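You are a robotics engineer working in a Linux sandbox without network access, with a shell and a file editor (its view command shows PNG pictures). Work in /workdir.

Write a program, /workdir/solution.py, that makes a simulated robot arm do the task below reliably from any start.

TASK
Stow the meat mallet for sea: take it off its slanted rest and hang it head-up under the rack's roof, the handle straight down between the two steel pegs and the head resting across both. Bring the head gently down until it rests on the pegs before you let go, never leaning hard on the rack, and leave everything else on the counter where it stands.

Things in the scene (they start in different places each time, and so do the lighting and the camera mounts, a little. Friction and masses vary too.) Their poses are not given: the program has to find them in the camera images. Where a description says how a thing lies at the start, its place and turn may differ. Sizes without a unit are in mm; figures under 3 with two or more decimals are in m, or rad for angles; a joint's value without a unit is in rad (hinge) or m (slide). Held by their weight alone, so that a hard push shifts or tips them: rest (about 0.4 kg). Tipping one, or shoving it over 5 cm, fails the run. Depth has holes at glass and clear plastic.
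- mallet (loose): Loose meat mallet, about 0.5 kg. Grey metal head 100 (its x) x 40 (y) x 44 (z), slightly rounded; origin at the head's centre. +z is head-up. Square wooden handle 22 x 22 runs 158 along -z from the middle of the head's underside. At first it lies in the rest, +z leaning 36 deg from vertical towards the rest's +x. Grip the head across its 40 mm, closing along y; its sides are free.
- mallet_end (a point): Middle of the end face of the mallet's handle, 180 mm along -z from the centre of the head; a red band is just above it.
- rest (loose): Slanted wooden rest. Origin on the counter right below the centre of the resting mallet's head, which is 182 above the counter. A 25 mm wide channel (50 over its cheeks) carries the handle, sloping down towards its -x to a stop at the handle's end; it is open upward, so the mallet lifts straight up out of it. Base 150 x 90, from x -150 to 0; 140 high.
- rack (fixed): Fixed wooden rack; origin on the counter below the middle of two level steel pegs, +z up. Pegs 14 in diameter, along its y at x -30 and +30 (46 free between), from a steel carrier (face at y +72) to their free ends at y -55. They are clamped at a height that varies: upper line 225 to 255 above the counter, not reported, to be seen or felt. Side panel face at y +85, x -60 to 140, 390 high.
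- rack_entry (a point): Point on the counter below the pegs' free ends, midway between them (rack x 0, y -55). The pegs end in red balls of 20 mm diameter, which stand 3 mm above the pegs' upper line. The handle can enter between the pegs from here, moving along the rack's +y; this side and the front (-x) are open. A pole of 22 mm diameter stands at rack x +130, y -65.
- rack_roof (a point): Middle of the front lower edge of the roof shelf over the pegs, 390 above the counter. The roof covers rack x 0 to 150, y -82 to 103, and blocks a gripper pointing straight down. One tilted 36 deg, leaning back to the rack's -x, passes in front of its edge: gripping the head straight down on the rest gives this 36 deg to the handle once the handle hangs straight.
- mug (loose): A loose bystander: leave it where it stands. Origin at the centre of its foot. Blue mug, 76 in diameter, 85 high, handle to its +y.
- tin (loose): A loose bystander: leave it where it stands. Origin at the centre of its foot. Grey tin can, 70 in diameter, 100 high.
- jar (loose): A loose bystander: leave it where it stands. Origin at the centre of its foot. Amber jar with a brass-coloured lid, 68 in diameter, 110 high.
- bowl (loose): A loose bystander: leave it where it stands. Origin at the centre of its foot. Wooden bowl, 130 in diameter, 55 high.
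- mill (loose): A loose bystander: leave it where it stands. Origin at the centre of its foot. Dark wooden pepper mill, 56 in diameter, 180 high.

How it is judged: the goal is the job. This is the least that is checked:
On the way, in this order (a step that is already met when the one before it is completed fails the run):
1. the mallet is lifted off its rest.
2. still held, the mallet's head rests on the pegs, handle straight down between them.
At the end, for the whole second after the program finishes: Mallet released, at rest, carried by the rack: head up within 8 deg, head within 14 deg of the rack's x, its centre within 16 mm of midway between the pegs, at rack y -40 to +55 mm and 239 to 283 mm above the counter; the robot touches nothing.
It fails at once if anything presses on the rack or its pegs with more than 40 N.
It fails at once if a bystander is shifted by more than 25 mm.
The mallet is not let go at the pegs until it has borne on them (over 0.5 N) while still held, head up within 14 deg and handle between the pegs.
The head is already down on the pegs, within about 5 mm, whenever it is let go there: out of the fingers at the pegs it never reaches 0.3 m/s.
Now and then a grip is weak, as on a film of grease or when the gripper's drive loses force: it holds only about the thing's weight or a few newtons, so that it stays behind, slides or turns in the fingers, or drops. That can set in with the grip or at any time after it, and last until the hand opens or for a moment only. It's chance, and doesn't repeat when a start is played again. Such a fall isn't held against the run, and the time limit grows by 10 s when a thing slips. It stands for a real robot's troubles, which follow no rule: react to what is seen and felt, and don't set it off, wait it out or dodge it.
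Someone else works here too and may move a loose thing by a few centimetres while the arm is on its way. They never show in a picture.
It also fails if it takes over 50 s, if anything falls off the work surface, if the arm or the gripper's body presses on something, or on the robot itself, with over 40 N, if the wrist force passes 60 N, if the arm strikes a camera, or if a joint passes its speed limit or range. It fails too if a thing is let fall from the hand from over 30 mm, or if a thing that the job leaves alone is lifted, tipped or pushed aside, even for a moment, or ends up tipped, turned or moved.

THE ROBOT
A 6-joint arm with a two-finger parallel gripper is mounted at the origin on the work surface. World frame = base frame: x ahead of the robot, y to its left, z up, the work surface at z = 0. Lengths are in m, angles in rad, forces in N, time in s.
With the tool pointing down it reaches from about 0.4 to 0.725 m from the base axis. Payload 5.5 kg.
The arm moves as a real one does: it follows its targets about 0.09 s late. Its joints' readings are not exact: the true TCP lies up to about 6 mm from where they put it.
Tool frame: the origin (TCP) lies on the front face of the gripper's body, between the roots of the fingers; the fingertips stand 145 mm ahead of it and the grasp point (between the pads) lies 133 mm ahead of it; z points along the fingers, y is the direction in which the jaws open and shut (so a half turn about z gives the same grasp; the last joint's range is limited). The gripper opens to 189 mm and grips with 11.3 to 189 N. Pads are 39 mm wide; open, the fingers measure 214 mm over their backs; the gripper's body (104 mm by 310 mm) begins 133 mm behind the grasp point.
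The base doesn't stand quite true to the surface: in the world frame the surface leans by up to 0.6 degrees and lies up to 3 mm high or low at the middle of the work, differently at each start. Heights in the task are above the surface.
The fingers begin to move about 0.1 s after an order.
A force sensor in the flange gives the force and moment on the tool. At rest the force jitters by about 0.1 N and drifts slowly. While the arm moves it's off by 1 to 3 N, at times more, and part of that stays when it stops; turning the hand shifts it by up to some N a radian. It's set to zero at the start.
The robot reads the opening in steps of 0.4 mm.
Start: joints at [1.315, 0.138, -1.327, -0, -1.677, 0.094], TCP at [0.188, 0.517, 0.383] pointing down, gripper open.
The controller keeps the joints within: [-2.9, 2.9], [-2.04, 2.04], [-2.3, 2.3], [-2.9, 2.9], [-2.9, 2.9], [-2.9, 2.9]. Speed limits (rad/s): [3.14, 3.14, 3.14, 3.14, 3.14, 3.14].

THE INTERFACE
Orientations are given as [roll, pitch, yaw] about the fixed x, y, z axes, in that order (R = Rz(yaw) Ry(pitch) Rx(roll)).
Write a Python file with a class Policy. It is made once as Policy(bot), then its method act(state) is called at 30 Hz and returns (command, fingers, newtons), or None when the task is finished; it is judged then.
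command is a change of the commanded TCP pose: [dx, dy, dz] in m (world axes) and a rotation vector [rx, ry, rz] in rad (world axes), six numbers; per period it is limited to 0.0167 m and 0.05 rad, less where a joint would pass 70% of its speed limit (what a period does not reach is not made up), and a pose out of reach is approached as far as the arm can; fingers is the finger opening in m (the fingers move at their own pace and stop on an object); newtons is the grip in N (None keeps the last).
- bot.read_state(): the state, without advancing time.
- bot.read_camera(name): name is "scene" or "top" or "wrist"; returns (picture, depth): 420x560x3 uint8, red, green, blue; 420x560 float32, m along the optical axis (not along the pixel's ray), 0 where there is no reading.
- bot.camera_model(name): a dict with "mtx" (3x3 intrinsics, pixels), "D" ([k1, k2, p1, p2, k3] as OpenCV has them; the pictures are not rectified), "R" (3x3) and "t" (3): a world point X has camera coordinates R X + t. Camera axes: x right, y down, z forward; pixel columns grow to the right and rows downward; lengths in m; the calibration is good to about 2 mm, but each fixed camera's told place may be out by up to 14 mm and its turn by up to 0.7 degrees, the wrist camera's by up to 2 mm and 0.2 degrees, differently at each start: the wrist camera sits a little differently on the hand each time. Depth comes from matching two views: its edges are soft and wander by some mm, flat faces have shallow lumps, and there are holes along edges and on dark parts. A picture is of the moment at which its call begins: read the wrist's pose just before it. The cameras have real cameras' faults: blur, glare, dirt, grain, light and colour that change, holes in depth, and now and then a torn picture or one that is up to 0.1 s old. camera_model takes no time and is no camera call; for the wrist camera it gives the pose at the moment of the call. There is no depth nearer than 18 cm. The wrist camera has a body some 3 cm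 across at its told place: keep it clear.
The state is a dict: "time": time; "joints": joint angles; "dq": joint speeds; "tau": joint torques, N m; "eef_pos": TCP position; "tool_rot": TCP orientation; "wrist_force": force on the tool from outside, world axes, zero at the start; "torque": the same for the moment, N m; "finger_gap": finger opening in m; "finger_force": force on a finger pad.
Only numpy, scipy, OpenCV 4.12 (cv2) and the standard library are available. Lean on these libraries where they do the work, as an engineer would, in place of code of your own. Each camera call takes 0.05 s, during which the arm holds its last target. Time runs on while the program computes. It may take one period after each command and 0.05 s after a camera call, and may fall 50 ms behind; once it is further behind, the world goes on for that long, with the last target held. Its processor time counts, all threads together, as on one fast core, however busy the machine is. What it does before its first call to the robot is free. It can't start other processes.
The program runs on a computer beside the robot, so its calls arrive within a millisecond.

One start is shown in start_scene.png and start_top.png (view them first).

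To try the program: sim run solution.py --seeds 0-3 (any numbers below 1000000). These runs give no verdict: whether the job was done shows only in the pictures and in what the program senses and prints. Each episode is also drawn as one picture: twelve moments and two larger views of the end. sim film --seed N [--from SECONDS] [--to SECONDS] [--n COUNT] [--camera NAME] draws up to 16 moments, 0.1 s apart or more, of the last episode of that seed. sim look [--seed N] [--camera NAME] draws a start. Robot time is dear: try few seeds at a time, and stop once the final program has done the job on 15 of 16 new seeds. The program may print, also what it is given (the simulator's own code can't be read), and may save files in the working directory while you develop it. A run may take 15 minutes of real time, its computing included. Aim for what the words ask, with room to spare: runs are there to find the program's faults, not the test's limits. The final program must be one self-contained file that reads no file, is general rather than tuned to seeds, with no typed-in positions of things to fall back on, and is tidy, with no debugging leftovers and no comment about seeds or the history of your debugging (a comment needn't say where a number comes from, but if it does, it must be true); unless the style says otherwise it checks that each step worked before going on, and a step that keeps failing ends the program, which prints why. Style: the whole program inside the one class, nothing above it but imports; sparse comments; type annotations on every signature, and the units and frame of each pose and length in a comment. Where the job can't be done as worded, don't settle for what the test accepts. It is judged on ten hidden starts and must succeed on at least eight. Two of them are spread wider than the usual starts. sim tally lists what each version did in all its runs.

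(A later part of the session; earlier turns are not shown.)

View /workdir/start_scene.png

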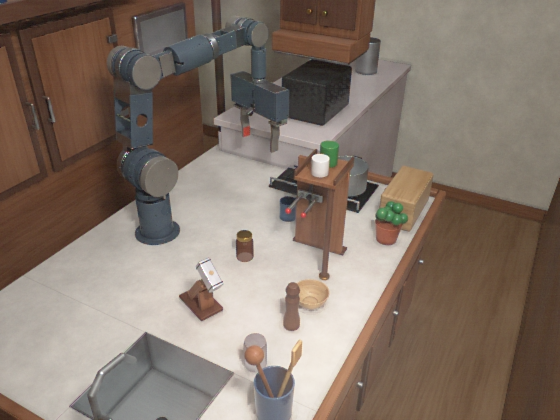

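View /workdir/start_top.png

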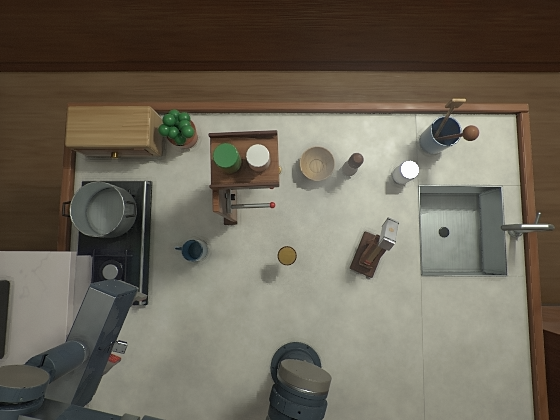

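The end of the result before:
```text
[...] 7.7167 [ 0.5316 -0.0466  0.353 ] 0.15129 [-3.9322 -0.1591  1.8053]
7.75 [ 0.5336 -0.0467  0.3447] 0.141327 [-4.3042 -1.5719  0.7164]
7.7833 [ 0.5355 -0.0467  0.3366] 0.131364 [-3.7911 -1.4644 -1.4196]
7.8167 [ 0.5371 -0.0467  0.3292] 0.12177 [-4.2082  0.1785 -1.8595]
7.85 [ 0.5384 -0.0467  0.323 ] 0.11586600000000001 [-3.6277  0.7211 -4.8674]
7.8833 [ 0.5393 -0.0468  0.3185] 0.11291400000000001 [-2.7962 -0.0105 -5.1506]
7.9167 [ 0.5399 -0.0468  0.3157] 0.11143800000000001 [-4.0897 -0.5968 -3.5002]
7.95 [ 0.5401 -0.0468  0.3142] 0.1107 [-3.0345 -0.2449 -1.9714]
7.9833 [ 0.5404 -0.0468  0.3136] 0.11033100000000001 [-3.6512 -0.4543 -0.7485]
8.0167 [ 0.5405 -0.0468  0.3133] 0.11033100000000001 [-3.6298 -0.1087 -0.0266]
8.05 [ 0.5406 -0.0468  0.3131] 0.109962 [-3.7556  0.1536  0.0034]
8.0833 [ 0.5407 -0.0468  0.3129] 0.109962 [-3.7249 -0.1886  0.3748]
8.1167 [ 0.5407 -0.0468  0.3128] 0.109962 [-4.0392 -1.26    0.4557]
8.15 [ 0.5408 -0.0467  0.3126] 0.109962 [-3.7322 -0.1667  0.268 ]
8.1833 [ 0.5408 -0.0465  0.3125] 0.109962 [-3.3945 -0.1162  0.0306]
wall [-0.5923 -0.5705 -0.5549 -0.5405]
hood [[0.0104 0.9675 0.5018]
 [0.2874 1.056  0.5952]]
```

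```bash
cd /workdir; cat > solution.py <<'E'
from itertools import product
from typing import Any, Generator, Sequence

import cv2
import numpy as np
from scipy import ndimage
from scipy.optimize import least_squares
from scipy.spatial.transform import Rotation


class Policy:
    """Takes the mallet off its rest and hangs it on the rack's pegs.

    Units are m, rad, s and N. A pose is a 4x4 matrix, in the world frame unless a comment says otherwise.
    The hand frame is the tool frame moved to the grasp point. A solid is a table of rounded boxes, one per
    row: centre (3), half sizes (3), edge radius.
    """

    Command = tuple[np.ndarray, float, float]  # TCP step (m, rad, world axes), opening (m), grip (N)
    Steps = Generator[Command, None, Any]
    View = tuple[dict, np.ndarray]  # camera model; each pixel's point (m, world), NaN where there is none

    class Setback(Exception):
        """A step did not work."""

    # Solids (m): the mallet in its frame, the rack in its frame, the pegs in that frame raised to their upper line.
    MALLET = np.array([[0, 0, 0, 0.05, 0.02, 0.022, 0.002],
                       [0, 0, -0.101, 0.011, 0.011, 0.079, 0.001]])
    RACK = np.array([[0.075, 0.0105, 0.398, 0.075, 0.0925, 0.008, 0],  # roof
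                     [0.004, 0.0105, 0.417, 0.004, 0.0925, 0.011, 0],  # its front rail
                     [0.04, 0.094, 0.195, 0.1, 0.009, 0.195, 0],  # side panel
                     [0.13, -0.065, 0.195, 0.011, 0.011, 0.195, 0.011]])  # pole
    ROOF_LOAD = np.array([[0.09, 0.0105, 0.445, 0.06, 0.085, 0.045, 0]])
    PEGS = np.array([[-0.03, 0.0085, -0.007, 0.007, 0.0705, 0.007, 0.007],
                     [0.03, 0.0085, -0.007, 0.007, 0.0705, 0.007, 0.007],
                     [-0.03, -0.055, -0.007, 0.01, 0.01, 0.01, 0.01],
                     [0.03, -0.055, -0.007, 0.01, 0.01, 0.01, 0.01],
                     [0, 0.0785, -0.007, 0.048, 0.0065, 0.016, 0]])  # carrier
    REST_HEIGHT, REST_LEAN = 0.182, np.radians(36)  # resting head: m above the counter, rad from vertical
    ENTRY_Y, ENTRY_Z = -0.105, 0.305  # head before the pegs' ends, handle above the low bystanders (m, rack frame)
    CARRY_Z = 0.335  # head after the lift (m, world)
    STANDOFF = 0.1  # m behind a grasp, along the fingers

    # Arm and gripper dimensions (m) and joint ranges (rad).
    SHOULDER_Z, SHOULDER_Y, UPPER_ARM, FOREARM, WRIST_Y = 0.2933, 0.0124, 0.3725, 0.4994, -0.0638
    TCP_TO_HAND, WRIST_TO_HAND, MAX_OPENING = 0.133, 0.4649, 0.189
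    JOINT_RANGE = np.array([2.9, 2.04, 2.3, 2.9, 2.9, 2.9])

    RATE = 30  # Hz
    GRIP, BUMP, SEATED = 80.0, 20.0, 4.0  # N
    MAP_CORNER, MAP_CELL, MAP_SHAPE = np.array([-0.3, -1.0]), 0.01, (140, 200)  # height map (m, world xy)
    GOOD_MATCH = 0.55
    ATTEMPTS = 5

    def __init__(self, bot: Any) -> None:
        self.bot = bot
        self.state: dict = {}
        self.rays: dict[str, np.ndarray] = {}
        self.target = self.home = np.eye(4)  # commanded and starting hand poses
        self.opening = self.MAX_OPENING  # m
        self.rack = np.eye(4)  # rack pose
        self.peg_z = 0.24  # pegs' upper line (m, rack frame): the middle of its range until measured
        self.mallet = self.on_rest = np.eye(4)  # mallet poses: last seen out of the hand, and on its rest
        self.held: np.ndarray | None = None  # mallet pose in the hand frame while gripped
        self.heights = np.zeros(self.MAP_SHAPE)  # tops of the loose things (m, world z)
        self.first_views: dict[str, np.ndarray] = {}  # fixed cameras' points at the start (m, world)
        self.steps = self._run()

    def act(self, state: dict) -> Command | None:
        self.state = state
        return next(self.steps, None)

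    # ---- The job ----

    def _run(self) -> Steps:
        self.target = self.home = self._hand()
        try:
            yield from self._insist(self._survey)
            yield from self._insist(self._measure_rack)
            yield from self._insist(self._stow)
            print("The mallet hangs on the pegs.")
        except self.Setback as why:
            print(f"Giving up: {why}.")

    def _insist(self, step: Any) -> Steps:
        for attempt in range(self.ATTEMPTS - 1):
            try:
                return (yield from step(attempt))
            except self.Setback as why:
                print(f"{self.state['time']:.1f} s: {why}; trying again.")
        yield from step(self.ATTEMPTS - 1)

    def _survey(self, attempt: int) -> Steps:
        """Finds the rack and the mallet roughly, from above."""
        yield from self._wait(0.1 * attempt)
        view = self._look("top")
        self.first_views = {"top": view[1], "scene": self._look("scene")[1]}
        points = self._within_reach(view[1])
        self.rack = self._find_rack(points)
        centres = self._thin(points[abs(points[:, 2] - self.REST_HEIGHT - 0.027) < 0.008], 0.008)
        centres[:, 2] = self.REST_HEIGHT
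        turns = [self._pose(yaw=yaw, pitch=self.REST_LEAN) for yaw in np.radians(np.arange(0, 360, 12))]
        self.mallet = self.on_rest = self._find_mallet(view, self._spread(centres, turns))
        self._map(view)

    def _measure_rack(self, attempt: int) -> Steps:
        """Measures the rack's pose and the pegs' height with the wrist camera."""
        spot = (-0.085, -0.06 - 0.01 * attempt, 0.36)  # hand (m, rack frame)
        hands = [self.rack @ self._pose(spot, pitch=-tilt, roll=np.pi) for tilt in np.radians([36, 30, 24, 18])]
        yield from self._travel(next((hand for hand in hands if self._inverse(hand[None])[1][0] > 0.1), hands[-1]))
        yield from self._wait(0.35)
        view = self._look("wrist")
        points = self._within_reach(view[1])
        counter = self._counter(points)
        rack = counter @ self._pose((*self.rack[:2, 3], 0), yaw=np.arctan2(self.rack[1, 0], self.rack[0, 0]))
        raised = self._thin(points[points[:, 2] > 0.13], 0.005)
        for reach in (0.035, 0.008):
            rack = self._fit(raised, self.RACK, rack, (0, 1, 2, 5), reach)

        local = self._into(rack, points)  # m, rack frame
        zone = (abs(local - (0, -0.01, 0.238)) < (0.05, 0.06, 0.035)).all(axis=1)
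        if zone.sum() < 200:
            raise self.Setback("the pegs are not in sight")
        pegs = rack @ self._pose((0, 0, np.median(local[zone, 2]) + 0.002))
        for reach in (0.015, 0.005):
            pegs = self._fit(points[zone], self.PEGS, pegs, (0, 2), reach)
        local = self._into(pegs, points[zone])
        sides = local[abs(self._distance(local, self.PEGS)) < 0.003, 0]
        if min((sides < 0).sum(), (sides > 0).sum()) < 0.12 * zone.sum():
            raise self.Setback("the two pegs cannot be made out")
        self.peg_z = self._into(rack, pegs[None, :3, 3])[0, 2]
        self.rack = pegs @ self._pose((0, 0, -self.peg_z))

    def _stow(self, attempt: int) -> Steps:
        if attempt:
            yield from self._recover()
        if self.held is None:
            yield from self._grasp()
            yield from self._lift()
        yield from self._hang()
        yield from self._release()
        self._see_mallet()
        local = np.linalg.inv(self.rack) @ self.mallet  # mallet pose in the rack frame
        placed = (abs(local[:3, 3] - (0, 0.0075, self.peg_z + 0.022)) < (0.014, 0.045, 0.008)).all()
        if not placed or local[2, 2] < np.cos(np.radians(7)) or abs(local[0, 0]) < np.cos(np.radians(12)):
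            raise self.Setback("the mallet does not hang true")

    def _grasp(self) -> Steps:
        """Closes on the head, looking again after every move in case the mallet has been shifted."""
        grasp, self.opening = self._choose_grasp()
        yield from self._travel(self._behind(grasp))
        yield from self._wait(0.3)
        self._map(self._see_mallet())
        grasp, self.opening = self._choose_grasp()
        held = np.linalg.inv(grasp) @ self.mallet
        for _ in range(self.ATTEMPTS):
            if np.linalg.norm(self._into(grasp, self.target[None, :3, 3])[0, :2]) > 0.02:
                yield from self._line(self._behind(grasp, -self._into(grasp, self.target[None, :3, 3])[0, 2]))
            if self._apart(grasp, self.target)[1] > 0.3:
                yield from self._travel(self._behind(grasp))
            yield from self._line(grasp)
            yield from self._wait(0.3)
            self._see_mallet()
            grasp = self.mallet @ np.linalg.inv(held)
            shift, turn = self._apart(grasp, self.target)
            if shift < 0.003 and turn < 0.04:
                break
        else:
            raise self.Setback("the hand cannot be lined up with the head")
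        yield from self._line(grasp)
        self.opening = self._width(held) + 0.008
        yield from self._await_fingers()
        self.opening = 0.0
        yield from self._await_fingers()
        if abs(self.state["finger_gap"] - self._width(held)) > 0.005:
            raise self.Setback("the fingers did not close on the head")
        self.held = held

    def _lift(self) -> Steps:
        yield from self._line(self._pose((0, 0, 0.015)) @ self.target, 0.06)
        if (yield from self._check_hold()) > 0.006:
            raise self.Setback("the mallet does not follow the hand")
        if not self._between_pegs():
            yield from self._line(self._pose((0, 0, self.CARRY_Z - (self.target @ self.held)[2, 3])) @ self.target)
            yield from self._check_hold()

    def _hang(self) -> Steps:
        if not self._between_pegs():
            yield from self._travel(self._hanging_plan()[0])
            yield from self._arrive(0)
            yield from self._line(self._hanging_plan()[1], 0.18)
        yield from self._line(self._hanging_plan()[2], 0.1)
        yield from self._arrive(2)
        yield from self._set_down(0.02)
        yield from self._check_hold()
        local = np.linalg.inv(self.rack) @ self._hand() @ self.held  # mallet pose in the rack frame
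        if abs(local[2, 3] - self.peg_z - 0.022) > 0.006 or local[2, 2] < np.cos(np.radians(5)):
            raise self.Setback("the head is not flat on the pegs")

    def _arrive(self, stage: int) -> Steps:
        """Makes up for any slip, so that the mallet itself stands at this stage of the hanging plan."""
        for _ in range(3):
            yield from self._check_hold()
            goal = self._hanging_plan()[stage]
            shift, turn = self._apart(goal, self.target)
            if shift < 0.002 and turn < 0.02:
                return
            yield from self._line(goal, 0.1)

    def _set_down(self, depth: float) -> Steps:
        """Lowers the mallet by at most depth (m, world z) until something carries most of its weight."""
        free = yield from self._wait(0.15)
        floor, steady = self.target[2, 3] - depth, 0
        while steady < 5:
            load = self.state["wrist_force"][2] - free[2]
            steady = steady + 1 if load > self.SEATED else 0
            speed = np.interp(load, [1, 2, self.SEATED, self.SEATED + 0.1, 10, 20], [-8, -2, -1.5, 0, 0, 5]) / 1000
            if self.target[2, 3] < floor:
                raise self.Setback("nothing takes the mallet's weight")
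            yield from self._step(self._pose((0, 0, speed / self.RATE)) @ self.target)

    def _release(self) -> Steps:
        """Opens the fingers a little and draws the hand back along them."""
        self.held = None
        self.opening = max(self.opening, max(self.state["finger_gap"], 0.04) + 0.026 * (self.opening == 0))
        yield from self._await_fingers()
        yield from self._line(self._behind(self.target))
        yield from self._wait(0.3)

    def _recover(self) -> Steps:
        """Leaves the mallet either well held and clear of things, or out of the hand and located."""
        if self.held is not None:
            yield from self._check_hold()
            carried = self.target @ self.held
            if self._apart(carried, self.mallet)[0] > 0.025 and self._hanging_margin(self.held) > 0:
                if self._between_pegs():
                    yield from self._line(self._pose((0, 0, 0.01)) @ self.target, 0.06)
                return
            yield from self._put_back()
        if self.opening == 0 or self._apart(self.target, self.mallet)[0] < self.STANDOFF / 2:
            yield from self._release()
        try:
            self._see_mallet()
        except self.Setback:
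            yield from self._search()

    def _put_back(self) -> Steps:
        """Sets the mallet down where it was taken from, for a fresh grip."""
        if self._apart(self.target @ self.held, self.mallet)[0] > 0.025:
            hand = self.mallet @ self._pose((0, 0, 0.003)) @ np.linalg.inv(self.held)
            if self._between_pegs():
                slide = self.ENTRY_Y - self._into(self.rack, self.target[None, :3, 3])[0, 1]  # m, rack y
                yield from self._line(self._pose(slide * self.rack[:3, 1] + (0, 0, 0.03)) @ self.target)
            yield from self._travel(self._pose((0, 0, self.CARRY_Z - self.mallet[2, 3])) @ hand)
            yield from self._check_hold()
            hand = self.mallet @ self._pose((0, 0, 0.003)) @ np.linalg.inv(self.held)
            yield from self._line(self._pose((0, 0, 0.008)) @ hand, 0.15)
            yield from self._wait(0.25)
        try:
            yield from self._set_down(max((self.target @ self.held)[2, 3] - self.mallet[2, 3], 0) + 0.003)
        except self.Setback as why:
            print(f"While setting the mallet back: {why}.")

    def _search(self) -> Steps:
        """Takes the arm out of the fixed cameras' way and seeks the mallet wherever their views have changed."""
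        yield from self._travel(self.home)
        yield from self._wait(0.2)
        angles = product(range(0, 360, 15), (-108, -90, -72, -50, -25, 0), (0, 45, 90, 135))
        turns = [self._pose(yaw=a, pitch=b) @ self._pose(yaw=c) for a, b, c in np.radians(list(angles))]
        for name, first in self.first_views.items():
            view = self._look(name)
            risen = ndimage.binary_opening(view[1][..., 2] - first[..., 2] > 0.012, np.ones((3, 3)))
            points = self._within_reach(view[1][risen])
            centres = self._thin(points[(points[:, 2] > 0.033) & (points[:, 2] < 0.32)], 0.014)[:150] - (0, 0, 0.02)
            try:
                self.mallet = self._find_mallet(view, np.vstack([self._spread(centres, turns),
                                                                 self._around(self.on_rest)]))
            except self.Setback:
                continue
            self._map(view if name == "top" else self._look("top"))
            return
        raise self.Setback("the mallet is nowhere to be seen")

    # ---- Grasps and routes ----

    def _choose_grasp(self) -> tuple[np.ndarray, float]:
        """The hand pose and opening (m) that best suit both taking the mallet as it lies and hanging it.

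        The head is gripped across its width. One that lies on its side is gripped by its ends, and the hand
        then leans out of the rack's open side. More than 36 deg keeps the gripper's body off the side panel.
        """
        best, best_merit = None, -np.inf
        for lean, tilts in ((0, (46, 44, 42, 40, 38, 36, 55)), (np.pi / 2, (60, 70, 80, 90, 50))):
            for flip, tilt in product((0, np.pi), np.radians(tilts)):
                grip = self._pose(yaw=lean, pitch=-tilt, roll=np.pi) @ self._pose((0, 0, -0.006 * bool(lean)), yaw=flip)
                held = np.linalg.inv(grip)
                hands = [self.mallet @ self._pose(yaw=side) @ grip for side in (0, np.pi)]
                hands = [hand for hand in hands if hand[2, 2] < -0.5]
                hanging = self._hanging_margin(held) if hands else 0
                for hand, spare in product(hands if hanging > 0 else [], (0.1, 0.03)):
                    opening = min(self._width(held) + spare, self.MAX_OPENING)
                    way = np.array([hand, self._behind(hand, 0.05), self._behind(hand)])
                    joints, slack = self._inverse(way)
                    room = self._clearance(way, opening, None).min()
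                    merit = min(hanging, room + 0.005, 0.015) + 0.02 * spare - 0.001 * abs(joints[0, 5])
                    if slack.min() > 0 and room > -0.004 and merit > best_merit + 0.0005:
                        best, best_merit = (hand, opening), merit
                if best_merit > 0.0155:
                    return best
            if best_merit > 0.004:
                break
        if best is None:
            raise self.Setback("no grasp reaches the mallet as it lies")
        return best

    def _hanging_poses(self, held: np.ndarray) -> np.ndarray:
        """Hand poses with the mallet (held: hand frame) before, over, just above and on the pegs."""
        sideways = self._width(held) > 0.05
        side = 0 if held[2, int(sideways)] > 0 else np.pi
        y, z = (-0.012 if sideways else 0.0), self.peg_z + 0.022  # hanging head (m, rack frame)
        spots = [(0, self.ENTRY_Y, self.ENTRY_Z), (0, y, self.ENTRY_Z), (0, y, z + 0.007), (0, y, z)]
        return self.rack @ np.array([self._pose(spot, yaw=side) for spot in spots]) @ np.linalg.inv(held)

    def _hanging_margin(self, held: np.ndarray) -> float:
        """Spare room (m) round the hand while hanging a mallet held so (hand frame); not positive if unfit."""
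        hands = self._hanging_poses(held)
        if self._inverse(hands)[1].min() <= 0:
            return 0.0
        return self._clearance(hands, self._width(held) + 0.026, None).min() - 0.004

    def _hanging_plan(self) -> np.ndarray:
        """The hanging poses for the present hold, provided they can be reached safely."""
        if self._hanging_margin(self.held) <= 0:
            raise self.Setback("the mallet has shifted too far in the fingers")
        return self._hanging_poses(self.held)

    def _between_pegs(self) -> bool:
        head = (np.linalg.inv(self.rack) @ self.target @ self.held)[:3, 3]  # m, rack frame
        return bool((abs(head - (0, 0, 0.29)) < (0.03, 0.075, 0.07)).all())

    def _width(self, held: np.ndarray) -> float:
        """The head's size (m) between the fingers, from the mallet's pose in the hand frame."""
        return 2 * self.MALLET[0, 3 + np.argmax(abs(held[1, :3]))]

    def _clearance(self, hands: np.ndarray, opening: float, held: np.ndarray | None) -> np.ndarray:
        """For each hand pose, the least distance (m) from the hand and its load to the rack or anything loose."""
        parts = [self._grid((0, 0, -0.212), (0.035, 0.155, 0.064), (2, 19, 4)),  # body (m, hand frame)
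                 self._grid((0, 0, -0.133), (0.022, 0.155, 0), (2, 19, 1)),  # jaw rail
                 self._grid((-0.069, 0, -0.16), (0, 0.02, 0.015), (1, 2, 2)),  # lug on the body
                 self._grid((0.092, -0.019, -0.234), (0.018, 0.018, 0.018), (2, 2, 2)),  # camera
                 self._grid((0, 0, -0.44), (0.06, 0.09, 0.06), (2, 3, 2)),  # wrist
                 self._grid((0, 0, -0.054), (0.0195, opening / 2, 0.066), (2, 2, 7)),  # fingers
                 self._grid((0, 0, -0.054), (0.0195, opening / 2 + 0.015, 0.066), (2, 2, 7))]
        if held is not None:
            parts += [self._into(np.linalg.inv(held), self._grid(box[:3], box[3:6], counts))
                      for box, counts in zip(self.MALLET, ((4, 2, 2), (2, 2, 9)))]
        points = self._into(np.linalg.inv(hands), np.vstack(parts))  # m, world
        solid = np.vstack([self.RACK, self.ROOF_LOAD, self.PEGS + (0, 0, self.peg_z, 0, 0, 0, 0)])
        room = self._distance(self._into(self.rack, points), solid)
        cells = self._cells(points)
        for reach in range(5):
            tops = ndimage.maximum_filter(self.heights, 2 * reach + 1)[cells]
            room = np.minimum(room, np.maximum(points[..., 2] - tops, (reach - 0.5) * self.MAP_CELL))
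        return room.min(axis=1)

    def _route(self, goal: np.ndarray) -> np.ndarray:
        """Joint-space Bezier control points (rad) of a short, clear way to the hand pose goal."""
        detours = np.array([(0, 0, 0), (0, 0, 0.1), (-0.1, 0, 0.04), (0, -0.12, 0.04), (-0.15, -0.1, 0.15),
                            (-0.05, 0, 0.25)]) @ self.rack[:3, :3].T  # m, from rack to world axes
        shifts = np.array([self._pose(detour) for detour in detours])
        (starts, start_slack), (ends, end_slack) = self._inverse(shifts @ self.target), self._inverse(shifts @ goal)
        if end_slack[0] <= 0:
            raise self.Setback("the arm cannot reach that far")
        cost = np.linalg.norm(detours, axis=1)
        pairs = np.array(list(product({0, *np.flatnonzero(start_slack > 0)}, np.flatnonzero(end_slack > 0))))
        best, best_room = None, 0.0
        for i, j in pairs[np.argsort(cost[pairs].sum(axis=1))]:
            control = np.array([starts[0], starts[i], ends[j], ends[0]])
            hands = self._forward(self._bezier(control, np.linspace(0, 1, 24)))
            room = self._clearance(hands, max(self.opening, self.state["finger_gap"]), self.held)
            from_ends = np.linalg.norm(hands[:, None, :3, 3] - hands[[0, -1], :3, 3], axis=2)
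            if (room >= np.minimum((room[[0, -1]] - 0.005 + 0.15 * from_ends).min(axis=1), 0.03)).all():
                return control
            if room[2:-2].min() > best_room:
                best, best_room = control, room[2:-2].min()
        if best is None:
            raise self.Setback("there is no clear way for the arm")
        return best

    # ---- Motion ----

    def _step(self, hand: np.ndarray) -> Steps:
        """Commands this hand pose for one period."""
        old, new = self._behind(self.target, self.TCP_TO_HAND), self._behind(hand, self.TCP_TO_HAND)
        self.target = hand
        turn = Rotation.from_matrix(new[:3, :3] @ old[:3, :3].T).as_rotvec()
        yield np.r_[new[:3, 3] - old[:3, 3], turn], self.opening, self.GRIP
        if self.held is not None and self.state["finger_gap"] < self._width(self.held) - 0.008:
            self.held = None
            raise self.Setback("the mallet slipped out of the fingers")

    def _wait(self, seconds: float) -> Steps:
        """Holds still and returns the mean wrist force (N, world axes)."""
        forces = [self.state["wrist_force"]]
        for _ in range(round(seconds * self.RATE)):
            yield from self._step(self.target)
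            forces.append(self.state["wrist_force"])
        return np.mean(forces, axis=0)

    def _follow(self, hands: np.ndarray) -> Steps:
        """Runs through hand poses, one a period, and backs off if the hand meets anything."""
        free = np.array(self.state["wrist_force"])
        for index, hand in enumerate(hands):
            yield from self._step(hand)
            if np.linalg.norm(self.state["wrist_force"] - free) > self.BUMP:
                for earlier in hands[max(index - 10, 0):index][::-1]:
                    yield from self._step(earlier)
                raise self.Setback("the hand met something")

    def _line(self, goal: np.ndarray, speed: float = 0.25) -> Steps:
        """Moves straight to the hand pose goal, at up to speed (m/s)."""
        start = self.target
        shift, turn = self._apart(start, goal)
        share = self._ease(max(np.pi / 2 * max(shift / speed, turn / 0.8), 2.1 * np.sqrt(shift), np.sqrt(turn), 0.1))
        swing = Rotation.from_matrix(goal[:3, :3] @ start[:3, :3].T).as_rotvec()
        hands = np.tile(start, (len(share), 1, 1))
        hands[:, :3, :3] = Rotation.from_rotvec(np.outer(share, swing)).as_matrix() @ start[:3, :3]
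        hands[:, :3, 3] += np.outer(share, goal[:3, 3] - start[:3, 3])
        yield from self._follow(hands)

    def _travel(self, goal: np.ndarray) -> Steps:
        """Moves to the hand pose goal round whatever stands in the way."""
        if self._apart(self.target, self._hand())[0] > 0.005:
            yield from self._wait(0.3)
            self.target = self._hand() if self._apart(self.target, self._hand())[0] > 0.005 else self.target
        control = self._route(goal)
        joints = self._bezier(control, np.linspace(0, 1, 101))
        tcps = self._behind(self._forward(joints), self.TCP_TO_HAND)
        turns = Rotation.from_matrix(tcps[:, :3, :3])
        seconds = np.r_[0, np.cumsum(np.max([np.linalg.norm(np.diff(tcps[:, :3, 3], axis=0), axis=1) / 0.42,
                                             (turns[1:] * turns[:-1].inv()).magnitude() / 1.3,
                                             abs(np.diff(joints, axis=0)).max(axis=1) / 1.7], axis=0))]
        share = self._ease(max(np.pi / 2 * seconds[-1], 1.4 * np.sqrt(seconds[-1]), 0.1))
        along = np.interp(share * seconds[-1], seconds, np.linspace(0, 1, 101))
        yield from self._follow(self._forward(self._bezier(control, along)))

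    def _await_fingers(self) -> Steps:
        yield from self._wait(0.17)
        for _ in range(self.RATE):
            gap = self.state["finger_gap"]
            yield from self._wait(0.07)
            if abs(self.state["finger_gap"] - gap) < 0.0006 or abs(self.state["finger_gap"] - self.opening) < 0.004:
                return

    def _ease(self, seconds: float) -> np.ndarray:
        return 0.5 - 0.5 * np.cos(np.linspace(0, np.pi, int(seconds * self.RATE) + 2)[1:])

    def _hand(self) -> np.ndarray:
        """The measured hand pose."""
        roll, pitch, yaw = self.state["tool_rot"]
        return self._behind(self._pose(self.state["eef_pos"], yaw, pitch, roll), -self.TCP_TO_HAND)

    def _forward(self, joints: np.ndarray) -> np.ndarray:
        """Hand poses for rows of joint angles (rad)."""
        axes = ((0, 0, 1), (0, 1, 0), (0, -1, 0), (0, 0, 1), (0, -1, 0), (0, 0, 1))
        links = ((0, self.SHOULDER_Y, self.SHOULDER_Z), (0, 0, self.UPPER_ARM), (0, 0, self.FOREARM),
                 (0, self.WRIST_Y, 0), (0, 0, self.WRIST_TO_HAND), (0, 0, 0))  # m, each in its joint's frame
        hands = np.tile(np.eye(4), (len(joints), 1, 1))
        for angles, axis, link in zip(joints.T, axes, links):
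            hands[:, :3, :3] = hands[:, :3, :3] @ Rotation.from_rotvec(np.outer(angles, axis)).as_matrix()
            hands[:, :3, 3] += hands[:, :3, :3] @ link
        return hands @ self._pose(yaw=np.pi)

    def _inverse(self, hands: np.ndarray) -> tuple[np.ndarray, np.ndarray]:
        """Elbow-up joint angles for hand poses, and their slack to limits and singular postures (both rad)."""
        wrist = hands[:, :3, 3] - self.WRIST_TO_HAND * hands[:, :3, 2]
        upper, fore, tip = self.UPPER_ARM, self.FOREARM, wrist  # tip: the forearm's end (m, world)
        for _ in range(40):
            out = np.sqrt(np.maximum(tip[:, 0] ** 2 + tip[:, 1] ** 2 - self.SHOULDER_Y ** 2, 1e-6))
            up = tip[:, 2] - self.SHOULDER_Z
            base = np.arctan2(tip[:, 1], tip[:, 0]) - np.arctan2(self.SHOULDER_Y, out)
            elbow = np.arccos(np.clip((out ** 2 + up ** 2 - upper ** 2 - fore ** 2) / (2 * upper * fore), -1, 1))
            shoulder = np.arctan2(out, up) - np.arctan2(fore * np.sin(elbow), upper + fore * np.cos(elbow))
            forearm = Rotation.from_euler("ZY", np.c_[base, shoulder + elbow])
            left = forearm.inv().as_matrix() @ hands[:, :3, :3]
            twist = np.arctan2(left[:, 1, 2], left[:, 0, 2])
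            error = wrist - self.WRIST_Y * forearm.apply(np.c_[-np.sin(twist), np.cos(twist), 0 * twist]) - tip
            tip = tip + 0.8 * error
            if abs(error).max() < 2e-5:
                break
        bend = np.arccos(np.clip(left[:, 2, 2], -1, 1))
        joints = np.c_[base, shoulder, -elbow, twist, -bend, np.arctan2(-left[:, 2, 1], left[:, 2, 0])]
        slack = np.c_[self.JOINT_RANGE - 0.03 - abs(joints), elbow - 0.3, bend - 0.25].min(axis=1)
        return joints, np.where((abs(error).max(axis=1) < 5e-4) & (out > 0.12), slack, -1.0)

    # ---- Seeing ----

    def _look(self, name: str) -> View:
        """A depth picture as points, without the fingers. A fixed camera's are levelled on the counter."""
        self.state = self.bot.read_state()
        model = self.bot.camera_model(name)
        depth = self.bot.read_camera(name)[1]
        if name not in self.rays:
            pixels = np.indices(depth.shape, np.float32)[::-1].reshape(2, -1).T
            rays = cv2.undistortPoints(pixels[:, None].copy(), model["mtx"], model["D"]).reshape(*depth.shape, 2)
            self.rays[name] = np.dstack([rays, np.ones_like(depth)])
        points = (self.rays[name] * np.where(depth > 0, depth, np.nan)[..., None] - model["t"]) @ model["R"]
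        x, y, z = np.moveaxis(self._into(self._hand(), points), -1, 0)  # m, hand frame
        points[(abs(x) < 0.026) & (abs(abs(y) - self.state["finger_gap"] / 2 - 0.013) < 0.018) & (z < 0.02)] = np.nan
        if name != "wrist":
            points[..., 2] = self._into(self._counter(self._within_reach(points[::3, ::3])), points)[..., 2]
        return model, points

    def _counter(self, points: np.ndarray) -> np.ndarray:
        """The pose of the counter's surface under the base, from points (m, world)."""
        low = points[abs(points[:, 2]) < 0.04]
        if len(low) < 200:
            raise self.Setback("the counter is not in sight")
        low = low[::len(low) // 3000 + 1]
        terms, plane = np.c_[low[:, :2], np.ones(len(low))], np.array([0, 0, np.median(low[:, 2])])
        for tolerance in (0.015, 0.008, 0.004):
            near = abs(terms @ plane - low[:, 2]) < tolerance
            plane = np.linalg.lstsq(terms[near], low[near, 2], rcond=None)[0]
        return self._pose((0, 0, plane[2]), pitch=-plane[0], roll=plane[1])

    def _map(self, view: View) -> None:
        """Enters the heights of the loose things in view, other than the mallet."""
        level = np.nan_to_num(view[1][..., 2]).astype(np.float32)
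        points = self._within_reach(view[1][abs(level - cv2.medianBlur(level, 5)) < 0.004], 1.0)
        seen, points = self._cells(points), points[(points[:, 2] > 0.015) & (points[:, 2] < 0.2)]
        points = points[self._distance(self._into(self.mallet, points), self.MALLET) > 0.012]
        points = points[self._distance(self._into(self.rack, points), self.RACK) > 0.02]
        self.heights[seen] = 0
        np.maximum.at(self.heights, self._cells(points), points[:, 2])

    def _find_rack(self, points: np.ndarray) -> np.ndarray:
        """The rack's pose, from the outline of its roof among points (m, world)."""
        high = points[abs(points[:, 2] - 0.445) < 0.05]
        covered = np.zeros(self.MAP_SHAPE, bool)
        covered[self._cells(high)] = True
        labels = ndimage.label(ndimage.binary_opening(covered, np.ones((2, 2))))[0][self._cells(high)]
        poses = []
        for label in np.unique(labels[labels > 0]):
            centre, size, angle = cv2.minAreaRect(high[labels == label, :2].astype(np.float32))
            if np.allclose(sorted(size), 2 * self.RACK[0, 3:5], atol=0.035):
                yaw = np.radians(angle + 90 * (size[0] > size[1]))
                poses += [self._pose((*centre, 0), yaw + turn) @ self._pose((*-self.RACK[0, :2], 0))
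                          for turn in np.arange(4) * np.pi / 2]
        if not poses:
            raise self.Setback("the rack is not in sight")
        below = self._into(np.array(poses), points[abs(points[:, 2] - 0.3) < 0.09])
        solid = np.vstack([self.RACK[2:], self.PEGS + (0, 0, self.peg_z, 0, 0, 0.012, 0)])
        return poses[np.argmax((self._distance(below, solid) < 0.01).sum(axis=1))]

    def _find_mallet(self, view: View, guesses: np.ndarray, free: Sequence[int] = range(6)) -> np.ndarray:
        """The mallet's pose: the guessed poses that match the view best are refined along the free axes."""
        points = self._within_reach(view[1])
        points = points[points[:, 2] > 0.012]
        poses = []
        for pose in guesses[np.argsort(-self._match(view, guesses, 0.014))[:3]]:
            near = points[np.linalg.norm(points - pose[:3, 3], axis=1) < 0.19]
            poses.append(self._fit(near, self.MALLET[:1], self._fit(near, self.MALLET, pose, free, 0.012), free, 0.006))
        matches = self._match(view, np.array(poses), 0.008)
        if matches.max() < self.GOOD_MATCH:
            raise self.Setback("the mallet is not where it was expected")
        return poses[np.argmax(matches)]

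    def _match(self, view: View, poses: np.ndarray, tolerance: float) -> np.ndarray:
        """Rates mallet poses, 1 at best: sight lines through it should end on it (within tolerance, m), and
        those that just miss the head should not end beside it."""
        model, points = view
        inner = np.vstack([self._grid((0, 0, 0), (0.043, 0.013, 0.015), (5, 2, 2)),
                           self._grid((0, 0, -0.105), (0, 0, 0.06), (1, 1, 8))])  # m, mallet frame
        outer = np.vstack([self._grid((0, 0, 0.015), (0.03, 0.034, 0), (2, 2, 1)),
                           self._grid((0, 0, 0.015), (0.062, 0.012, 0), (2, 2, 1)),
                           self._grid((0, 0, 0.036), (0.03, 0, 0), (2, 1, 1))])
        seen = (np.vstack([inner, outer]) @ np.swapaxes(model["R"] @ poses[:, :3, :3], 1, 2)
                + (poses[:, :3, 3] @ model["R"].T + model["t"])[:, None])  # m, camera frame
        flat = seen[..., :2] / np.maximum(seen[..., 2:], 0.01)
        flat *= np.polyval([*model["D"][[4, 1, 0]], 1], np.minimum((flat ** 2).sum(axis=2, keepdims=True), 1))
        pixels = np.rint(flat * model["mtx"].diagonal()[:2] + model["mtx"][:2, 2]).astype(int)
        hits = points[pixels[..., 1].clip(0, points.shape[0] - 1), pixels[..., 0].clip(0, points.shape[1] - 1)]
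        off = np.where(hits[..., 2] < 0.012, 1, abs(self._distance(self._into(poses, hits), self.MALLET)))
        on, beside = np.clip(1 - (off[:, :len(inner)] / tolerance) ** 2, 0, 1), off[:, len(inner):]
        return (np.nansum(on, axis=1) / np.maximum(np.isfinite(on).sum(axis=1), 0.4 * len(inner))
                - 0.6 * ((beside > 0.007) & (beside < 0.022)).mean(axis=1))

    def _see_mallet(self) -> View:
        """Updates the loose mallet's pose with the wrist camera, seeking it round where it last was."""
        view = self._look("wrist")
        was_on_rest = self.mallet is self.on_rest
        self.mallet = self._find_mallet(view, self._around(self.mallet))
        if was_on_rest:
            self.on_rest = self.mallet
        return view

    def _check_hold(self) -> Steps:
        """Measures the mallet's pose between the fingers and returns how far (m) the head has slid."""
        yield from self._wait(0.2)
        view = self._look("wrist")
        slides = np.linspace(-0.024, 0.024, 9)  # m, hand x and z
        turns = [self._pose(pitch=pitch) @ self.held for pitch in np.radians(np.arange(-56, 57, 8))]
        guesses = self._spread(self.held[:3, 3] + np.array(list(product(slides, [0], slides))), turns)
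        free = (1, 2, 3) if self._width(self.held) > 0.05 else (0, 2, 4)
        before, hand = self.held, self._hand()
        self.held = np.linalg.inv(hand) @ self._find_mallet(view, hand @ guesses, free)
        return self._apart(before, self.held)[0]

    def _around(self, pose: np.ndarray) -> np.ndarray:
        """Poses a few centimetres and a modest turn about the vertical from this one."""
        turns = [self._pose(yaw=yaw) @ pose for yaw in np.radians([0, -12, 12, -24, 24])]
        return self._spread(self._grid(pose[:3, 3], (0.07, 0.07, 0), (15, 15, 1)), turns)

    def _fit(self, points: np.ndarray, solid: np.ndarray, pose: np.ndarray, free: Sequence[int],
             reach: float) -> np.ndarray:
        """Refines a solid's pose on the points (m, world) within reach (m) of it. free picks from its own
        axes: 0 to 2 shift it and 3 to 5 turn it."""
        local = self._into(pose, points)
        local = local[self._distance(local, solid) < reach]
        local, change, free = local[::len(local) // 1200 + 1], np.zeros(6), list(free)

        def misfit(values: np.ndarray) -> np.ndarray:
            change[free] = values
            return np.r_[self._distance((local - change[:3]) @ cv2.Rodrigues(change[3:])[0], solid), 0.01 * values]

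        change[free] = least_squares(misfit, change[free], loss="cauchy", f_scale=reach / 3, max_nfev=12, ftol=1e-4,
                                     x_scale=np.repeat([0.005, 0.1], 3)[free]).x
        step = self._pose(change[:3])
        step[:3, :3] = cv2.Rodrigues(change[3:])[0]
        return pose @ step

    # ---- Geometry ----

    @staticmethod
    def _pose(position: Sequence[float] = (0, 0, 0), yaw: float = 0, pitch: float = 0, roll: float = 0) -> np.ndarray:
        """A pose in the caller's frame from a position (m) and angles (rad)."""
        pose = np.eye(4)
        pose[:3, :3], pose[:3, 3] = Rotation.from_euler("xyz", (roll, pitch, yaw)).as_matrix(), position
        return pose

    def _behind(self, hand: np.ndarray, distance: float = STANDOFF) -> np.ndarray:
        """A hand pose drawn back by distance (m) along its own z."""
        return hand @ self._pose((0, 0, -distance))

    @staticmethod
    def _apart(a: np.ndarray, b: np.ndarray) -> tuple[float, float]:
        """The distance (m) and angle (rad) between two poses in one frame."""
        return np.linalg.norm(a[:3, 3] - b[:3, 3]), Rotation.from_matrix(a[:3, :3].T @ b[:3, :3]).magnitude()

    @staticmethod
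    def _into(pose: np.ndarray, points: np.ndarray) -> np.ndarray:
        """Takes points (m) from the frame that a pose, or each of several, is given in to the pose's own."""
        return (points - pose[..., None, :3, 3]) @ np.ascontiguousarray(pose[..., :3, :3])

    @staticmethod
    def _distance(points: np.ndarray, solid: np.ndarray) -> np.ndarray:
        """Signed distances (m) to a solid from points (m) in its frame."""
        least = np.inf
        for box in solid:
            x, y, z = (abs(points[..., i] - box[i]) - (box[3 + i] - box[6]) for i in range(3))
            outside = np.sqrt(np.maximum(x, 0) ** 2 + np.maximum(y, 0) ** 2 + np.maximum(z, 0) ** 2)
            least = np.minimum(least, outside + np.minimum(np.maximum(np.maximum(x, y), z), 0) - box[6])
        return least

    @staticmethod
    def _grid(centre: Sequence[float], half: Sequence[float], counts: Sequence[int]) -> np.ndarray:
        """Points (m, caller's frame) that fill a box."""
        lines = [np.linspace(c - h, c + h, n) for c, h, n in zip(centre, half, counts)]
        return np.stack(np.meshgrid(*lines), axis=-1).reshape(-1, 3)

    @staticmethod
    def _spread(positions: np.ndarray, turns: Sequence[np.ndarray]) -> np.ndarray:
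        """Poses that pair each position (m, caller's frame) with the orientation of each pose in turns."""
        poses = np.tile(turns, (len(positions), 1, 1))
        poses[:, :3, 3] = np.repeat(positions, len(turns), axis=0)
        return poses

    @staticmethod
    def _thin(points: np.ndarray, spacing: float) -> np.ndarray:
        """One of the points (m, world) per cube of side spacing (m)."""
        return points[np.unique(np.floor(points / spacing) @ (1, 1e3, 1e6), return_index=True)[1]]

    @staticmethod
    def _within_reach(points: np.ndarray, radius: float = 0.95) -> np.ndarray:
        """The valid points (m, world) within radius (m) of the base axis, as rows."""
        return points[points[..., 0] ** 2 + points[..., 1] ** 2 < radius ** 2]

    def _cells(self, points: np.ndarray) -> tuple[np.ndarray, np.ndarray]:
        """The height map's cells under points (m, world)."""
        cells = ((points[..., :2] - self.MAP_CORNER) / self.MAP_CELL).astype(int)
        return cells[..., 0].clip(0, self.MAP_SHAPE[0] - 1), cells[..., 1].clip(0, self.MAP_SHAPE[1] - 1)

    @staticmethod
    def _bezier(control: np.ndarray, along: np.ndarray) -> np.ndarray:
        left = 1 - along
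        return np.c_[left ** 3, 3 * left ** 2 * along, 3 * left * along ** 2, along ** 3] @ control
E
python3 - <<'E'
s=open('/workdir/solution.py').read()
s=s.replace("""        yield from self._hang()
        yield from self._release()
""","""        yield from self._hang()
        self.mallet = self._hand() @ self.held
        yield from self._release()
""")
open('/workdir/solution.py','w').write(s)
E
cat > hooks.py <<'E'

import pickle, time as _t
np.set_printoptions(precision=1,suppress=True,linewidth=170)
def _f(T): return f"{T[:3,3]*1000} {Rotation.from_matrix(T[:3,:3]).as_euler('xyz',degrees=True)}"
Base=Policy
class Policy(Base):
    def __init__(s,bot):
        s.log=[];s.shots=[];s.ev=[];s.finds=[]
        class B:
            read_state=staticmethod(bot.read_state);camera_model=staticmethod(bot.camera_model)
            def read_camera(_,n):
                m=bot.camera_model(n);r=bot.read_camera(n);s.shots.append((n,s.state,m)+tuple(r)+(dict(held=s.held,mallet=s.mallet,rack=s.rack,peg_z=s.peg_z,heights=s.heights.copy(),target=s.target),));return r
        super().__init__(B());s.tag='%.4f'%bot.camera_model('top')['t'][0];s.saved=False
    def p(s,*a): print('%5.2f'%s.state['time'],*a)
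    def save(s):
        pickle.dump((s.log,s.shots),open(f'data/r_{s.tag}.pkl','wb'));print('tag',s.tag)
    def act(s,st):
        try: r=super().act(st)
        except Exception: s.save();raise
        s.log.append((st,s.target,s.opening,s.held))
        if r is None or (st['time']>48 and not s.saved): s.saved=True;s.save()
        return r
    def _match(s,v,p,t):
        s.m=super()._match(v,p,t);return s.m
    def _find_mallet(s,*a):
        try:T=super()._find_mallet(*a)
        except s.Setback: s.p('nomatch',s.m*100);raise
        if s.held is not None: s.p(' grip',_f(np.linalg.inv(T)@s._hand()),s.m*100,'ff %.0f'%s.state['finger_force'],s.state['wrist_force'])
        elif s._apart(T,s.rack@s._pose((0,0,.26)))[0]<.07: s.p('HUNG',_f(np.linalg.inv(s.rack@s._pose((0,0,s.peg_z+.022)))@T),s.m*100)
        else: s.p(' mallet',_f(T),s.m*100)
        return T
    def _measure_rack(s,a):
        r=s.rack;yield from super()._measure_rack(a);s.p('rack',_f(s.rack),'peg %.1f'%(s.peg_z*1e3),'coarse',_f(r))
    def _set_down(s,d):
        n=len(s.log);yield from super()._set_down(d);F=np.array([l[0]['wrist_force'] for l in s.log[n:]]);F-=F[:4].mean(0)
        s.p('down',_f(np.linalg.inv(s.rack@s._pose((0,0,s.peg_z+.022)))@s._hand()@s.held),'F',F[-1],'max %.1f'%F[:,2].max(),'margin %.1f'%(1e3*s._hanging_margin(s.held)),'q3 %.2f'%s.state['joints'][2])
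E
cat solution.py hooks.py > dev.py; sim run dev.py --seeds 5-5
```

```text
seed 5: ran (4.44 s, 0.29 s of it while the program computed)
  peaks (forces smoothed over 0.04 s; joint_speed as a share of its limit): {'wrist_N': 4.31, 'joint_speed': 0.31}
  printed:
     0.05  mallet [537.8 -95.7 182.3] [-11.5  33.8 -12.5] [84.6 83.3 84.1]
     2.76 rack [475.9 190.6   1.5] [-0.1  0.2  4.5] peg 229.8 coarse [483. 192.   0.] [0.  0.  4.1]
    2.8 s: no grasp reaches the mallet as it lies; trying again.
     2.81  mallet [539.8 -97.5 181. ] [-0.1 36.4 -8.7] [99. 99. 99.]
    2.8 s: no grasp reaches the mallet as it lies; trying again.
     2.92  mallet [539.9 -97.5 181. ] [ 0.8 36.6 -8.1] [98.9 99.  98.9]
    2.9 s: no grasp reaches the mallet as it lies; trying again.
     2.98  mallet [539.8 -97.4 181.1] [ 0.5 36.9 -8. ] [98.1 92.2 98.1]
    3.0 s: no grasp reaches the mallet as it lies; trying again.
     3.09  mallet [539.9 -97.2 181. ] [ 0.3 36.4 -8.7] [99.2 99.2 99.2]
    Giving up: no grasp reaches the mallet as it lies.
    tag 0.0191
seed 5 drawn, picture: /workdir/pics/film_8_5.png
1 run
```

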